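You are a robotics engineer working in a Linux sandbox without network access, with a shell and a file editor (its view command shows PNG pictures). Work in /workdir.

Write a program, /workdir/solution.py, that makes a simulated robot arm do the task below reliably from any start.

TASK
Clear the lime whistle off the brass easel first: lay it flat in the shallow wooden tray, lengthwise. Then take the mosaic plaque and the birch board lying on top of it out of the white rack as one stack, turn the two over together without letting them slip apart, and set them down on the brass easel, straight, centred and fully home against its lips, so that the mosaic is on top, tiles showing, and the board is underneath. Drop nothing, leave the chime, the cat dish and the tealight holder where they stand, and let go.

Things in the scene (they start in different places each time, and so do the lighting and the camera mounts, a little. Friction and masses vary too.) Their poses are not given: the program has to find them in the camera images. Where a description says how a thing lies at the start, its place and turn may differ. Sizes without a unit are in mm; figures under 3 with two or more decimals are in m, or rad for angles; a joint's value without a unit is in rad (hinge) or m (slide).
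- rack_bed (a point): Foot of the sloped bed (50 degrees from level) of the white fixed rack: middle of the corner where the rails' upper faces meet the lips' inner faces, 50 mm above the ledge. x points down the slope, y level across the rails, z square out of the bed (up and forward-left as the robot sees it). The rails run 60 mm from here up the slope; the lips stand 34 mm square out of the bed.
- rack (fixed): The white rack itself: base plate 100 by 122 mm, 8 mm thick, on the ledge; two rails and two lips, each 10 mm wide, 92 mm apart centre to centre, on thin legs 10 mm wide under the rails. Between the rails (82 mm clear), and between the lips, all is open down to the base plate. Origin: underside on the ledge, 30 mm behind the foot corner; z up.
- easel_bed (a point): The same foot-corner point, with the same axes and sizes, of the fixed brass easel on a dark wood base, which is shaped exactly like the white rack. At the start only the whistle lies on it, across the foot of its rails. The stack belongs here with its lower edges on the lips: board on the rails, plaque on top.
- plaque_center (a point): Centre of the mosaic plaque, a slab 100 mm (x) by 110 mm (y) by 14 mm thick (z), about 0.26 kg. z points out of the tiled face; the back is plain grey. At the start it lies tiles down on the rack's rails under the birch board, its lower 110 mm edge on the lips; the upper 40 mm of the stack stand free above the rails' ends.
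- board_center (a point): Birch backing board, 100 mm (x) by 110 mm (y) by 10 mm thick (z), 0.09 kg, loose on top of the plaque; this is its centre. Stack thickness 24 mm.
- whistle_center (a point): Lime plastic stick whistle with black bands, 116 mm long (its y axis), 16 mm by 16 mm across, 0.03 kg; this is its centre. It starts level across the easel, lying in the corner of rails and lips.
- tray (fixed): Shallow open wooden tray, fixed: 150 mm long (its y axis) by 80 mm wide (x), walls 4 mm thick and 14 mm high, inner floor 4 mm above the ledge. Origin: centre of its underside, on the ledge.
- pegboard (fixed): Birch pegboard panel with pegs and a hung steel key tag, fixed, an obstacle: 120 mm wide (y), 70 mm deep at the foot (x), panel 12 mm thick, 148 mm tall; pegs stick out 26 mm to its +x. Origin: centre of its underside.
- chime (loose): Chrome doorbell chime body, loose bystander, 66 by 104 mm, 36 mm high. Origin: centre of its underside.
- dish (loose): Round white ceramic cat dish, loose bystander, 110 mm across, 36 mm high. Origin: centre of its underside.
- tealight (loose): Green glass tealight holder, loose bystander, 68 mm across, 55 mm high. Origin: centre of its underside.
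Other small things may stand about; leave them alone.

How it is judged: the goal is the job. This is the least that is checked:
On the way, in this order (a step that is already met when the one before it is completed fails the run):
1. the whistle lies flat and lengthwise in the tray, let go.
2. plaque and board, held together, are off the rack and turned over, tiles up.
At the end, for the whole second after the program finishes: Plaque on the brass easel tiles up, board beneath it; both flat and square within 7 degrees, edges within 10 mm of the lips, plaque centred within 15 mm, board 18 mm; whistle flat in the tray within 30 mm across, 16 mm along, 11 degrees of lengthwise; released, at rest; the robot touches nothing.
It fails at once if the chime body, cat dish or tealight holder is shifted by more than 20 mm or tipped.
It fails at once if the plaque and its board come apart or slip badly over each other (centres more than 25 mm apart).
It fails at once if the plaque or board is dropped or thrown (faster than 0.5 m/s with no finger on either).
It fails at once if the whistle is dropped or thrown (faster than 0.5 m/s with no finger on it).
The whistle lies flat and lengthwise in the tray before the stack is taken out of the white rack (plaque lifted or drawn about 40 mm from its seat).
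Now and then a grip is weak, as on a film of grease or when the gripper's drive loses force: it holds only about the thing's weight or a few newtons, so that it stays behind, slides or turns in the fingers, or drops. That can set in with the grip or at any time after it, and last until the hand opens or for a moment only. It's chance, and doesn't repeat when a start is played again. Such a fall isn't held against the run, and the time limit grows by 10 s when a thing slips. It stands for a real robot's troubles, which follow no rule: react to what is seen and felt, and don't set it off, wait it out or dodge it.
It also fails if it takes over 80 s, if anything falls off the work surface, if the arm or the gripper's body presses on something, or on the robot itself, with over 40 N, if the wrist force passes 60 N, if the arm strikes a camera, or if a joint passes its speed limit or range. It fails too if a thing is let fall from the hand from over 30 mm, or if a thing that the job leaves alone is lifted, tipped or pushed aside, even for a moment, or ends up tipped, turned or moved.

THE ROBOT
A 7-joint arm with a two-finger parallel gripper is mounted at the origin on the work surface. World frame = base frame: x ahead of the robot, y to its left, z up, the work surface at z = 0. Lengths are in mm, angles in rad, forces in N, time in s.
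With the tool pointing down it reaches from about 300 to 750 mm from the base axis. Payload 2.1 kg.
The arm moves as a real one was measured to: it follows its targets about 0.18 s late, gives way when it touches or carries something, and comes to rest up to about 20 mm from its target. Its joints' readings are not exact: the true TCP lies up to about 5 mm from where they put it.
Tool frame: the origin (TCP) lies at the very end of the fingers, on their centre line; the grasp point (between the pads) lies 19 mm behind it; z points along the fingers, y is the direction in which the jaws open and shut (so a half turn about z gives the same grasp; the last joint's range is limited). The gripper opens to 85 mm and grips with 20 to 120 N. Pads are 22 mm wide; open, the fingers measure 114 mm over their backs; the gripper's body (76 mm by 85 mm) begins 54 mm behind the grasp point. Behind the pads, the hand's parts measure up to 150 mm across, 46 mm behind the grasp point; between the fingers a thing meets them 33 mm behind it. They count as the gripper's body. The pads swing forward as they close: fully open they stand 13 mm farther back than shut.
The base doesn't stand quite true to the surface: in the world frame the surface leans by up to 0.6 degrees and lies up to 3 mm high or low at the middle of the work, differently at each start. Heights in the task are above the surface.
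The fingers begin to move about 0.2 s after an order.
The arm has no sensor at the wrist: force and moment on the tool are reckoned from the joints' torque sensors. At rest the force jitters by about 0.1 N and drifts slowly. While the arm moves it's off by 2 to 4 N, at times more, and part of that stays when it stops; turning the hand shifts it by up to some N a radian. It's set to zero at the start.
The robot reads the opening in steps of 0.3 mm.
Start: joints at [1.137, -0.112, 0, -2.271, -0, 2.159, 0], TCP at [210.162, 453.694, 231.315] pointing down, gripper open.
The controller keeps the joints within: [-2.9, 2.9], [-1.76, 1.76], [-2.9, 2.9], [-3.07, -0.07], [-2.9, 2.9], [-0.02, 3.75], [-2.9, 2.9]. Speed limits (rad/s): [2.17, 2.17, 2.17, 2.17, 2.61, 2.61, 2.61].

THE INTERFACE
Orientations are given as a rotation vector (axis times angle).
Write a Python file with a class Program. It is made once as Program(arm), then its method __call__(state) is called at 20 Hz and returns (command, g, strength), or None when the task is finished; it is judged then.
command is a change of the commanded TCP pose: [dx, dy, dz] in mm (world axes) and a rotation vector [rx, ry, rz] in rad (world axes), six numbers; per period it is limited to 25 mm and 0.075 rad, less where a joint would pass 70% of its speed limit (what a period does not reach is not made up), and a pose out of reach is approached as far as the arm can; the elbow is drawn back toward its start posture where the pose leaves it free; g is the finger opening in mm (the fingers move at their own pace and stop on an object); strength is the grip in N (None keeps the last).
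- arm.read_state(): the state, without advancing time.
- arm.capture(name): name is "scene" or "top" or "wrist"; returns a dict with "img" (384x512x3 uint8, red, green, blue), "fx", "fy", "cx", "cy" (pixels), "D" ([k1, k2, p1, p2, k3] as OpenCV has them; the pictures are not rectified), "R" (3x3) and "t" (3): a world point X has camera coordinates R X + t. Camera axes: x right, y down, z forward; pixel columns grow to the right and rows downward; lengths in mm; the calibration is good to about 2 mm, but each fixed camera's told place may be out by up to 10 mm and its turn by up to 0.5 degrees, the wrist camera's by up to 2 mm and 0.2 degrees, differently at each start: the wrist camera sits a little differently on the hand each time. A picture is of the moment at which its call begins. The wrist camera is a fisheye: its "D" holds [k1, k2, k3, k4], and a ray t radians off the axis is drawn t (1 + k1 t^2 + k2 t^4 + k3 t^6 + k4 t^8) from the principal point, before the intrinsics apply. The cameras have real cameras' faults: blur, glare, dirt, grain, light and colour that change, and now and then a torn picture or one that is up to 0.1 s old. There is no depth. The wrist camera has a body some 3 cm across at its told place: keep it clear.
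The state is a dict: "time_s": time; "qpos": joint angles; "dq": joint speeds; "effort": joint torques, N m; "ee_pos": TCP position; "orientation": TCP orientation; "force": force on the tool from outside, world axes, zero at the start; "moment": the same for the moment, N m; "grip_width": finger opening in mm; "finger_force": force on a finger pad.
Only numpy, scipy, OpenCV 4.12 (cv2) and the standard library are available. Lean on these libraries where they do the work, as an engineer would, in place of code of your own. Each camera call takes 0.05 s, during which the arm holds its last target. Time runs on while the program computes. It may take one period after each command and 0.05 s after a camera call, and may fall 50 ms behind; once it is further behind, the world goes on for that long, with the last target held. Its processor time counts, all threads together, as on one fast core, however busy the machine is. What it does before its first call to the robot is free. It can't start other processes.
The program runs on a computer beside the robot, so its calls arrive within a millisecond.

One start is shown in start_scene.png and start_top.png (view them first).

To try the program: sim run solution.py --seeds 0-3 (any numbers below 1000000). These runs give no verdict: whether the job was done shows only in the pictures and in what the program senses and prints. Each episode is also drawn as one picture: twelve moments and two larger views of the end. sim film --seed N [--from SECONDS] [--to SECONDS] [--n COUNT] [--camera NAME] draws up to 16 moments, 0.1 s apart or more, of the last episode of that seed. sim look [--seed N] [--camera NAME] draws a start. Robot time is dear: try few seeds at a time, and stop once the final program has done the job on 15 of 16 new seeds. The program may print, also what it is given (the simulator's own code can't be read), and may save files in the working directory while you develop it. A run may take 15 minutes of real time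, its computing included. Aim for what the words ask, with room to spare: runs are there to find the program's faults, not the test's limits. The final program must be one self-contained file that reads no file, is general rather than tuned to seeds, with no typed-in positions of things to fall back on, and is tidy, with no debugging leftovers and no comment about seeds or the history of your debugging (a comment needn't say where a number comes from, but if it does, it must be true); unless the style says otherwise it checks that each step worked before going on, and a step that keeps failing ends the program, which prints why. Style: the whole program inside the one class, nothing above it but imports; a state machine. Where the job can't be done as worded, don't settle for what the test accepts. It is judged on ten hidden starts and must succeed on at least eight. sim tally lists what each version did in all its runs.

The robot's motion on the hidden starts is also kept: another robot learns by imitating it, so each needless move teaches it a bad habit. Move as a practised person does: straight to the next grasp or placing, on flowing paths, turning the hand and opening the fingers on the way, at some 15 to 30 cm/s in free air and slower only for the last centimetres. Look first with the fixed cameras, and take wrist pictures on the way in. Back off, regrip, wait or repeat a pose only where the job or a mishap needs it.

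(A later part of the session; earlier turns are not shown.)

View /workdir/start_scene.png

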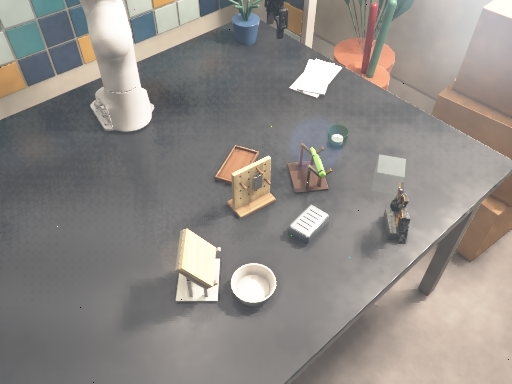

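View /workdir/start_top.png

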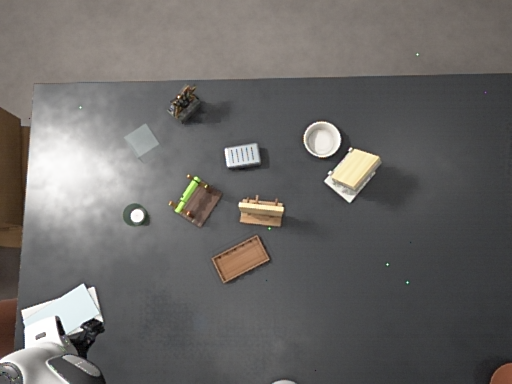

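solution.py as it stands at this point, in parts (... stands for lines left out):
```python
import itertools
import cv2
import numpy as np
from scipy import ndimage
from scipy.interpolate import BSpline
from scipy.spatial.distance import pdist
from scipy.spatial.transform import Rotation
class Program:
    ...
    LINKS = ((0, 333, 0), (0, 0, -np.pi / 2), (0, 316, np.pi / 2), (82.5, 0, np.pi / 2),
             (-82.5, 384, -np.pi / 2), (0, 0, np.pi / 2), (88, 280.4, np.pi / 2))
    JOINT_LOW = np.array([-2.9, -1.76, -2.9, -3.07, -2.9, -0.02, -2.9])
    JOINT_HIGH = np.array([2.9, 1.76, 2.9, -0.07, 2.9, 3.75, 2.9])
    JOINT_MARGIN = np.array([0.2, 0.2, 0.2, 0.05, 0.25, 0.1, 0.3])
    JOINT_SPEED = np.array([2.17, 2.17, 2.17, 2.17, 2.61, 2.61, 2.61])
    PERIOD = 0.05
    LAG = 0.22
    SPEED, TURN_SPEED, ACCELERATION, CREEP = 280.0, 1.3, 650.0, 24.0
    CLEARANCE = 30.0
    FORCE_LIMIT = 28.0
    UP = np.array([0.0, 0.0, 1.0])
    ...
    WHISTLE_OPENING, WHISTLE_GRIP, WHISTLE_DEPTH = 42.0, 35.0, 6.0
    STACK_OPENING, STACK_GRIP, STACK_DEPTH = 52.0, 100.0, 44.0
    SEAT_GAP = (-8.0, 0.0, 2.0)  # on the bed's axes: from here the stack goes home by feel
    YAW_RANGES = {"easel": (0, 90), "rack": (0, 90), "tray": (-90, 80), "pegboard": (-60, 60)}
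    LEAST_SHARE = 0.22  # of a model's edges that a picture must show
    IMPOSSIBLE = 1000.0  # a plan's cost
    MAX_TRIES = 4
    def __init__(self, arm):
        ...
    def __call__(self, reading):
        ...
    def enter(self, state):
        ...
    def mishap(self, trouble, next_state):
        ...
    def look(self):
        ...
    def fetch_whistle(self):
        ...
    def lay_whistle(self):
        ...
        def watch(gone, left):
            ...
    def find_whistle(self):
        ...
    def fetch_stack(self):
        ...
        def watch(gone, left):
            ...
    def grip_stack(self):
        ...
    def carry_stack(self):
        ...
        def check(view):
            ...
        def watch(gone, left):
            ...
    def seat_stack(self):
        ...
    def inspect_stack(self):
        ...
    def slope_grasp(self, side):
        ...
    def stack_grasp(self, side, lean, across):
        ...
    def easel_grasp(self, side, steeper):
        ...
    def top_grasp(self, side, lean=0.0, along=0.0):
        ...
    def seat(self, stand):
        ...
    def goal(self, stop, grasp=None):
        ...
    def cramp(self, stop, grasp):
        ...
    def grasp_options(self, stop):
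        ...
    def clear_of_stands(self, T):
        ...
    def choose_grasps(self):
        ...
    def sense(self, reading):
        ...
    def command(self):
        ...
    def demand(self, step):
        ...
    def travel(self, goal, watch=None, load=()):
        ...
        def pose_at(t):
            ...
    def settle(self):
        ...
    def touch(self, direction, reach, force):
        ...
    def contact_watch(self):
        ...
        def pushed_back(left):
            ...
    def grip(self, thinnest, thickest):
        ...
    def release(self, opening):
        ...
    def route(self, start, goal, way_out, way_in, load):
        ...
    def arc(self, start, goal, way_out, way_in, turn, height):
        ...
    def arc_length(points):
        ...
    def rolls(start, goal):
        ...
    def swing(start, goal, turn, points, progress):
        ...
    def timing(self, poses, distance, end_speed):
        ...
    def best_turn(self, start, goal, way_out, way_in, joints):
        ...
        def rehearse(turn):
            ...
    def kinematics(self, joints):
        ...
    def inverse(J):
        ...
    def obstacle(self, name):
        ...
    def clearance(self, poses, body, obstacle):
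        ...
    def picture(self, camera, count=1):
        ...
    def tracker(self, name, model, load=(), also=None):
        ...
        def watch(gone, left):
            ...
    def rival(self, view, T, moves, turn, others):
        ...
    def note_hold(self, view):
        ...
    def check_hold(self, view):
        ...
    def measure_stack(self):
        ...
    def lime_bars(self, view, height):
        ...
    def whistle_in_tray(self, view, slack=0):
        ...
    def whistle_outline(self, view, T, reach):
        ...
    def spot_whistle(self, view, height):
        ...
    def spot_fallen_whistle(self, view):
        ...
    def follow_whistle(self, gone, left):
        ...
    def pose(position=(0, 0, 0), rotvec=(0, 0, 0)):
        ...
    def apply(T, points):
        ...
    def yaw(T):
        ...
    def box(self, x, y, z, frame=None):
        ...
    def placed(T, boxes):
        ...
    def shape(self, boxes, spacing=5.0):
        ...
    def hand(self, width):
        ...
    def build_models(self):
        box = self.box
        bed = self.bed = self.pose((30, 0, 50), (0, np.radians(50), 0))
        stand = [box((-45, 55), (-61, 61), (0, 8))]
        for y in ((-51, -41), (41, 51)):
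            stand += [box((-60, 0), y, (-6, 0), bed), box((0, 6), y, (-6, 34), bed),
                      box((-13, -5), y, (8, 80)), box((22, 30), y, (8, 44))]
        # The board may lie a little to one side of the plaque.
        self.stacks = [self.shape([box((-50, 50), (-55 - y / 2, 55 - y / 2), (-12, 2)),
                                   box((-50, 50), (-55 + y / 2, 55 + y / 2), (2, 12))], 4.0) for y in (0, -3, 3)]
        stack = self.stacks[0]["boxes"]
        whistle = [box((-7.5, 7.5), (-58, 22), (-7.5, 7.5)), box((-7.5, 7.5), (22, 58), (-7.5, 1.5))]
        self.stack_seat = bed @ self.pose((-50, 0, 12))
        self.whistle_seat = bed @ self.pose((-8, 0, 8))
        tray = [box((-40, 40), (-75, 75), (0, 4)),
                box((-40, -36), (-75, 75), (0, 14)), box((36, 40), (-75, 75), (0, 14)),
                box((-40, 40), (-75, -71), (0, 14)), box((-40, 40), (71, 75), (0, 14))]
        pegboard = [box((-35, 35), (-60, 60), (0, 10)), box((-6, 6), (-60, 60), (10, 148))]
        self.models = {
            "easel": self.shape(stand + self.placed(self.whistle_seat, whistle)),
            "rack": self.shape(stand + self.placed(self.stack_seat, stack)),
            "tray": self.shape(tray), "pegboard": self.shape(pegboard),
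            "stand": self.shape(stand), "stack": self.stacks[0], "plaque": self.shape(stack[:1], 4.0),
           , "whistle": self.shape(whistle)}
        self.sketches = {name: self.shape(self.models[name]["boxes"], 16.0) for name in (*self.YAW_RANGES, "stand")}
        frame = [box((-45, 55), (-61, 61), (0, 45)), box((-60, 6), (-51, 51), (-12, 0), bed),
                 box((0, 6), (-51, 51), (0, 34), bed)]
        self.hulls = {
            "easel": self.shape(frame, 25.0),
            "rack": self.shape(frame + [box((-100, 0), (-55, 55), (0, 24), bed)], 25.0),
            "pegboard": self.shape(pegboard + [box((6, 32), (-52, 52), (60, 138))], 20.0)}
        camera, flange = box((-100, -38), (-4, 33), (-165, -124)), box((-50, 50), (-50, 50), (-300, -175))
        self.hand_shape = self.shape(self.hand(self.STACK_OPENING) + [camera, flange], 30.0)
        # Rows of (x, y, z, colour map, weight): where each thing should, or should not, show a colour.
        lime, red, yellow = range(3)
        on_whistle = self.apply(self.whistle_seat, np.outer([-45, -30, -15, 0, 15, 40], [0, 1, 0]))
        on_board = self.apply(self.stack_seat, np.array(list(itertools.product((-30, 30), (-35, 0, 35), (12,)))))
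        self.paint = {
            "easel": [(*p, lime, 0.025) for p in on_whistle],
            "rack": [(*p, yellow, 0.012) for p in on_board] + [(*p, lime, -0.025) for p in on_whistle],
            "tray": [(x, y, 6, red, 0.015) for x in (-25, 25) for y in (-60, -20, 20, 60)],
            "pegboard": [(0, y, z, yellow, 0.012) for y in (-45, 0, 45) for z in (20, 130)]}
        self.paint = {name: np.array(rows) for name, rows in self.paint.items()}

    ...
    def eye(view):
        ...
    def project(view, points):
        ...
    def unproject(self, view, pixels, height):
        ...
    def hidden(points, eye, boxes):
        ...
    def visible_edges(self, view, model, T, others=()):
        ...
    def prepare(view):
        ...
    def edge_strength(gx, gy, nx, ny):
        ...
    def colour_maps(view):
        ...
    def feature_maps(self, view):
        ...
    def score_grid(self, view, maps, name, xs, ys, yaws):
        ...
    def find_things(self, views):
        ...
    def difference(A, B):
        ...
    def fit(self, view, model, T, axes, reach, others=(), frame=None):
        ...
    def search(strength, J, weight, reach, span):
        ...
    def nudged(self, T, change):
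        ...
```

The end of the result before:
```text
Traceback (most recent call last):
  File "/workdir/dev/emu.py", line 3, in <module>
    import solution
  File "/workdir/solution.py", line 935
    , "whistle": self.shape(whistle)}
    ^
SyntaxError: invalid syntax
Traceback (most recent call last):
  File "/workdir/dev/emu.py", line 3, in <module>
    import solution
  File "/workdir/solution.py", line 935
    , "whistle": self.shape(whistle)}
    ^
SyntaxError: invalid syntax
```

```bash
cd /workdir; python3 - <<'E'
s=open('solution.py').read()
s=s.replace('4.0),\n           , "whistle"','4.0),\n            "whistle"');open('solution.py','w').write(s)
E
OMP_NUM_THREADS=1 python3 dev/emu.py | grep -v Done | cut -c1-105; echo; OMP_NUM_THREADS=1 python3 dev/emu.py 48| grep -v Done | cut -c1-105
```

```text
0 16.6s (-1.0, 0.2, 0.0, 0.0) sv0.19 peg 129 q4 -2.74 q5 -0.0 1.8 q6 2.82 q7 -1.45 2.38 500ms[3.8s z231 c
1 15.8s (1.0, 0.0, 0.0, -0.3) sv0.15 peg 39 q4 -2.51 q5 -0.0 1.8 q6 2.97 q7 -0.59 2.43 261ms[2.8s z231 c1
2 16.0s (1.0, 0.0, 0.0, 0.0) sv0.12 peg 68 q4 -2.84 q5 -2.1 0.7 q6 2.99 q7 -0.80 0.28 270ms[3.9s z231 c3.
3 16.0s (1.0, 0.0, 0.0, 0.0) sv0.18 peg 52 q4 -2.63 q5 -0.0 1.5 q6 2.86 q7 -0.44 2.47 226ms[3.2s z231 c2.
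4 16.8s (-1.0, 0.0, 0.0, 0.0) sv0.06 peg 47 q4 -2.86 q5 -0.2 1.2 q6 2.86 q7 -1.83 2.62 298ms[3.8s z231 c3
5 16.2s (1.0, -0.2, 0.0, -0.3) sv0.16 peg 94 q4 -2.53 q5 -0.0 1.6 q6 3.07 q7 -0.35 2.53 308ms[2.9s z231 c
6 16.6s (-1.0, 0.0, 0.0, 0.0) sv0.27 peg 27 q4 -2.57 q5 -0.0 1.2 q6 2.78 q7 -0.58 2.73 337ms[4.5s z231 c3
7 16.1s (1.0, 0.0, 0.0, 0.0) sv0.20 peg 86 q4 -2.67 q5 -0.0 1.4 q6 2.87 q7 -0.42 2.47 190ms[2.8s z231 c2.
8 16.6s (-1.0, 0.0, 0.0, 0.0) sv0.25 peg 49 q4 -2.64 q5 -0.1 1.2 q6 2.76 q7 -1.16 2.54 212ms[4.3s z231 c3
9 16.4s (1.0, 0.0, 0.0, 0.0) sv0.26 peg 73 q4 -2.64 q5 -0.0 1.3 q6 2.75 q7 -0.57 2.58 229ms[3.2s z231 c2.
10 17.8s (-1.0, 0.0, 0.0, 0.0) sv0.17 peg 44 q4 -2.50 q5 -0.2 1.4 q6 2.91 q7 -1.40 2.61 331ms[4.8s z231 c
11 16.4s (-1.0, 0.0, 0.0, 0.0) sv0.08 peg 102 q4 -2.86 q5 -0.2 2.2 q6 3.12 q7 -1.50 2.62 352ms[3.6s z231 
12 15.5s (1.0, 0.0, 0.0, -0.3) sv0.09 peg 32 q4 -2.52 q5 -0.0 1.3 q6 3.24 q7 -0.15 2.55 221ms[3.0s z231 c
13 15.4s (1.0, 0.0, 0.0, -0.3) sv0.16 peg 83 q4 -2.52 q5 -0.0 1.8 q6 2.97 q7 -0.56 2.51 340ms[3.0s z231 c
14 14.9s (1.0, 0.0, 0.0, -0.3) sv0.22 peg 80 q4 -2.64 q5 -0.0 1.4 q6 2.77 q7 -0.66 2.50 334ms[2.8s z231 c
15 17.2s (-1.0, 0.0, 0.0, 0.0) sv0.24 peg 25 q4 -2.65 q5 -0.0 1.4 q6 2.81 q7 -1.81 2.66 258ms[4.1s z231 c
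16 15.2s (1.0, 0.0, 0.0, -0.3) sv0.20 peg 89 q4 -2.52 q5 -0.0 1.6 q6 2.89 q7 -0.55 2.47 280ms[2.7s z231 c
17 17.4s (-1.0, 0.0, 0.0, 0.0) sv0.25 peg 32 q4 -2.62 q5 -0.1 1.2 q6 2.80 q7 -1.84 2.57 355ms[4.1s z231 c
18 15.1s (1.0, 0.0, 0.0, 0.0) sv0.15 peg 70 q4 -2.81 q5 -1.1 1.0 q6 3.22 q7 -2.48 0.18 334ms[3.0s z231 c3
19 16.0s (1.0, 0.2, 0.0, -0.3) sv0.17 peg 28 q4 -2.54 q5 -0.0 1.5 q6 2.90 q7 -0.66 2.58 225ms[3.3s z231 c
20 15.3s (-1.0, 0.6, -22.0, -0.6) sv0.07 peg 12 q4 -2.55 q5 -0.0 2.9 q6 3.16 q7 -0.33 2.22 304ms[3.3s z23

0 17.5s (-1.0, 0.2, 0.0, 0.0) sv0.20 peg 23 q4 -2.69 q5 -0.1 1.5 q6 2.82 q7 -1.47 2.60 334ms[4.3s z231 c3
1 17.4s (-1.0, 0.2, 0.0, 0.0) sv0.22 peg 63 q4 -2.54 q5 -0.1 1.3 q6 2.74 q7 -1.72 2.68 287ms[4.4s z231 c3
2 15.4s (1.0, 0.0, 0.0, 0.0) sv0.18 peg 86 q4 -2.67 q5 -0.0 1.7 q6 2.81 q7 -0.77 2.47 217ms[2.8s z231 c2.
3 16.3s (-1.0, 0.0, 0.0, 0.0) sv0.17 peg 81 q4 -2.69 q5 -0.0 1.6 q6 2.84 q7 -2.02 2.71 246ms[3.0s z231 c3
4 15.9s (1.0, -0.2, 0.0, -0.3) sv0.21 peg 72 q4 -2.65 q5 -0.0 1.4 q6 2.96 q7 -0.21 2.44 318ms[3.2s z231 c
5 16.9s (-1.0, 0.0, 0.0, 0.0) sv0.22 peg 69 q4 -2.55 q5 -0.1 1.5 q6 2.77 q7 -1.63 2.39 227ms[4.3s z231 c3
6 15.5s (1.0, 0.0, 0.0, 0.0) sv0.18 peg 49 q4 -2.69 q5 0.0 1.9 q6 2.83 q7 -0.78 2.52 413ms[3.0s z231 c2.9
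7 17.2s (-1.0, 0.0, 0.0, 0.0) sv0.22 peg 18 q4 -2.65 q5 -0.0 1.4 q6 2.81 q7 -1.57 2.63 374ms[4.2s z231 c3
8 15.6s (1.0, 0.0, 0.0, 0.0) sv0.24 peg 32 q4 -2.38 q5 -0.0 1.3 q6 2.82 q7 -0.35 2.54 305ms[3.1s z231 c2.
9 18.1s (-1.0, 0.0, 0.0, 0.0) sv0.17 peg 46 q4 -2.64 q5 -0.1 1.7 q6 2.90 q7 -1.79 2.55 387ms[4.6s z231 c3
10 17.0s (-1.0, 0.0, 0.0, 0.0) sv0.18 peg 61 q4 -2.54 q5 -0.1 1.1 q6 2.76 q7 -1.23 2.60 206ms[4.6s z231 c
11 15.0s (1.0, 0.0, 0.0, -0.3) sv0.16 peg 69 q4 -2.45 q5 -0.0 1.5 q6 2.93 q7 -0.41 2.35 228ms[2.9s z231 c
12 15.9s (-1.0, 0.0, 0.0, 0.0) sv0.26 peg 56 q4 -2.66 q5 -0.0 1.3 q6 2.66 q7 -1.34 2.44 178ms[4.0s z231 c
13 16.8s (-1.0, 0.0, 0.0, 0.0) sv0.06 peg 67 q4 -2.85 q5 -0.3 2.0 q6 3.00 q7 -1.59 2.67 285ms[4.0s z231 c
14 15.2s (1.0, 0.0, 0.0, 0.0) sv0.20 peg 52 q4 -2.68 q5 -0.0 1.5 q6 2.80 q7 -0.79 2.38 172ms[2.8s z231 c2
15 16.1s (-1.0, 0.0, 0.0, 0.0) sv0.21 peg 68 q4 -2.72 q5 -0.0 1.6 q6 2.83 q7 -1.32 2.52 251ms[4.0s z231 c
16 15.7s (1.0, 0.0, 0.0, 0.0) sv0.24 peg 42 q4 -2.67 q5 -0.0 1.4 q6 2.82 q7 -0.58 2.48 183ms[2.9s z231 c2
17 15.1s (1.0, 0.0, 0.0, -0.3) sv0.13 peg 82 q4 -2.64 q5 -0.0 2.1 q6 3.07 q7 -0.75 2.56 234ms[3.0s z231 c
18 16.3s (-1.0, 0.0, 0.0, -0.3) sv0.24 peg 57 q4 -2.67 q5 -0.0 1.2 q6 2.82 q7 -1.58 2.58 217ms[3.7s z231 
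19 17.6s (1.0, -0.6, 22.0, -0.6) sv0.00 peg 15 q4 -2.60 q5 -0.0 2.1 q6 2.81 q7 -0.05 2.13 365ms[3.2s z231
20 15.5s (1.0, 0.2, 0.0, -0.3) sv0.18 peg 26 q4 -2.59 q5 -0.0 1.6 q6 2.86 q7 -0.81 2.38 238ms[3.0s z231 c
21 15.8s (-1.0, 0.0, 0.0, 0.0) sv0.13 peg 45 q4 -2.67 q5 -0.0 1.8 q6 2.95 q7 -1.34 2.84 283ms[3.1s z231 c
22 17.5s (-1.0, 0.0, 0.0, 0.0) sv0.13 peg 60 q4 -2.57 q5 -0.1 1.3 q6 3.03 q7 -1.15 2.58 423ms[4.7s z231 c
23 16.2s (1.0, 0.0, 0.0, 0.0) sv0.25 peg 35 q4 -2.62 q5 -0.0 1.3 q6 2.80 q7 -0.49 2.69 291ms[3.2s z231 c2
24 15.9s (-1.0, 0.0, 0.0, 0.0) sv0.28 peg 58 q4 -2.64 q5 -0.0 1.2 q6 2.68 q7 -1.42 2.38 200ms[4.0s z231 c
25 17.4s (-1.0, 0.4, -18.0, 0.0) sv0.17 peg 11 q4 -2.64 q5 -0.1 1.1 q6 2.80 q7 -1.71 2.24 278ms[4.6s z231
26 16.3s (1.0, 0.2, -18.0, -0.3) sv0.13 peg 18 q4 -2.39 q5 -0.0 1.5 q6 3.03 q7 -0.56 2.62 247ms[3.2s z231
27 16.0s (1.0, 0.0, 0.0, -0.3) sv0.16 peg 60 q4 -2.41 q5 -0.0 1.4 q6 2.95 q7 -0.31 2.52 218ms[3.1s z231 c
28 16.9s (-1.0, 0.0, 0.0, 0.0) sv0.07 peg 69 q4 -2.82 q5 -0.3 1.2 q6 2.98 q7 -1.87 2.67 187ms[3.9s z231 c
29 15.3s (1.0, 0.0, 0.0, -0.3) sv0.16 peg 74 q4 -2.31 q5 -0.0 1.3 q6 2.97 q7 -0.28 2.61 241ms[3.1s z231 c
30 15.5s (1.0, 0.0, 0.0, 0.0) sv0.22 peg 59 q4 -2.52 q5 -0.0 1.3 q6 2.70 q7 -0.69 2.60 259ms[3.2s z231 c2
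31 14.9s (-1.0, 0.0, 0.0, 0.0) sv0.22 peg 101 q4 -2.74 q5 -0.0 1.4 q6 2.73 q7 -1.44 2.57 239ms[3.1s z231 
32 15.9s (-1.0, 0.0, 0.0, 0.0) sv0.16 peg 73 q4 -2.81 q5 -0.0 2.0 q6 2.87 q7 -0.76 2.59 402ms[4.4s z231 c
33 15.6s (1.0, 0.0, 0.0, -0.3) sv0.18 peg 59 q4 -2.57 q5 -0.0 1.6 q6 2.91 q7 -0.57 2.56 241ms[3.1s z231 c
34 16.7s (-1.0, 0.0, 0.0, 0.0) sv0.23 peg 62 q4 -2.70 q5 -0.1 1.3 q6 2.82 q7 -1.54 2.47 213ms[4.4s z231 c
35 15.4s (-1.0, 0.4, -18.0, -0.6) sv0.02 peg 19 q4 -2.72 q5 -0.1 2.8 q6 3.30 q7 -0.35 2.78 309ms[3.1s z23
36 16.0s (-1.0, 0.2, 0.0, 0.0) sv0.18 peg 83 q4 -2.64 q5 -0.0 1.6 q6 2.86 q7 -1.05 2.37 425ms[3.9s z231 c
37 17.6s (-1.0, 0.0, 0.0, -0.3) sv0.23 peg 15 q4 -2.66 q5 -0.1 1.2 q6 2.77 q7 -1.12 2.57 270ms[4.4s z231 
38 15.8s (1.0, 0.0, 0.0, -0.3) sv0.24 peg 23 q4 -2.42 q5 -0.0 1.3 q6 2.74 q7 -0.42 2.51 242ms[3.3s z231 c
39 16.2s (-1.0, 0.0, 0.0, 0.0) sv0.25 peg 39 q4 -2.65 q5 -0.0 1.3 q6 2.81 q7 -1.44 2.64 244ms[4.0s z231 c
40 18.1s (-1.0, 0.0, 0.0, 0.0) sv0.18 peg 31 q4 -2.66 q5 -0.1 1.8 q6 2.86 q7 -1.73 2.63 528ms[4.7s z231 c
41 15.6s (1.0, 0.0, 0.0, 0.0) sv0.20 peg 39 q4 -2.62 q5 -0.0 1.6 q6 2.80 q7 -0.72 2.51 320ms[2.7s z231 c2
42 15.7s (1.0, -0.2, 0.0, -0.3) sv0.20 peg 44 q4 -2.70 q5 -0.0 1.3 q6 2.93 q7 -0.30 2.61 269ms[3.1s z231 
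43 15.3s (-1.0, -0.4, 18.0, -0.6) sv0.12 peg 22 q4 -2.94 q5 -0.8 0.3 q6 3.65 q7 -2.57 1.93 274ms[3.0s z23
44 15.9s (1.0, -0.2, 0.0, 0.0) sv0.18 peg 54 q4 -2.54 q5 -0.0 1.5 q6 2.86 q7 -0.42 2.55 227ms[3.1s z231 c
45 17.0s (-1.0, 0.0, 0.0, 0.0) sv0.30 peg 43 q4 -2.54 q5 -0.1 1.1 q6 2.66 q7 -1.76 2.38 213ms[4.4s z231 c
46 15.5s (1.0, 0.0, 0.0, -0.3) sv0.15 peg 82 q4 -2.48 q5 -0.0 1.4 q6 2.97 q7 -0.28 2.59 265ms[3.1s z231 c
47 15.5s (1.0, -0.2, 0.0, -0.3) sv0.17 peg 49 q4 -2.62 q5 -0.0 1.6 q6 2.94 q7 -0.15 2.49 289ms[3.1s z231
```

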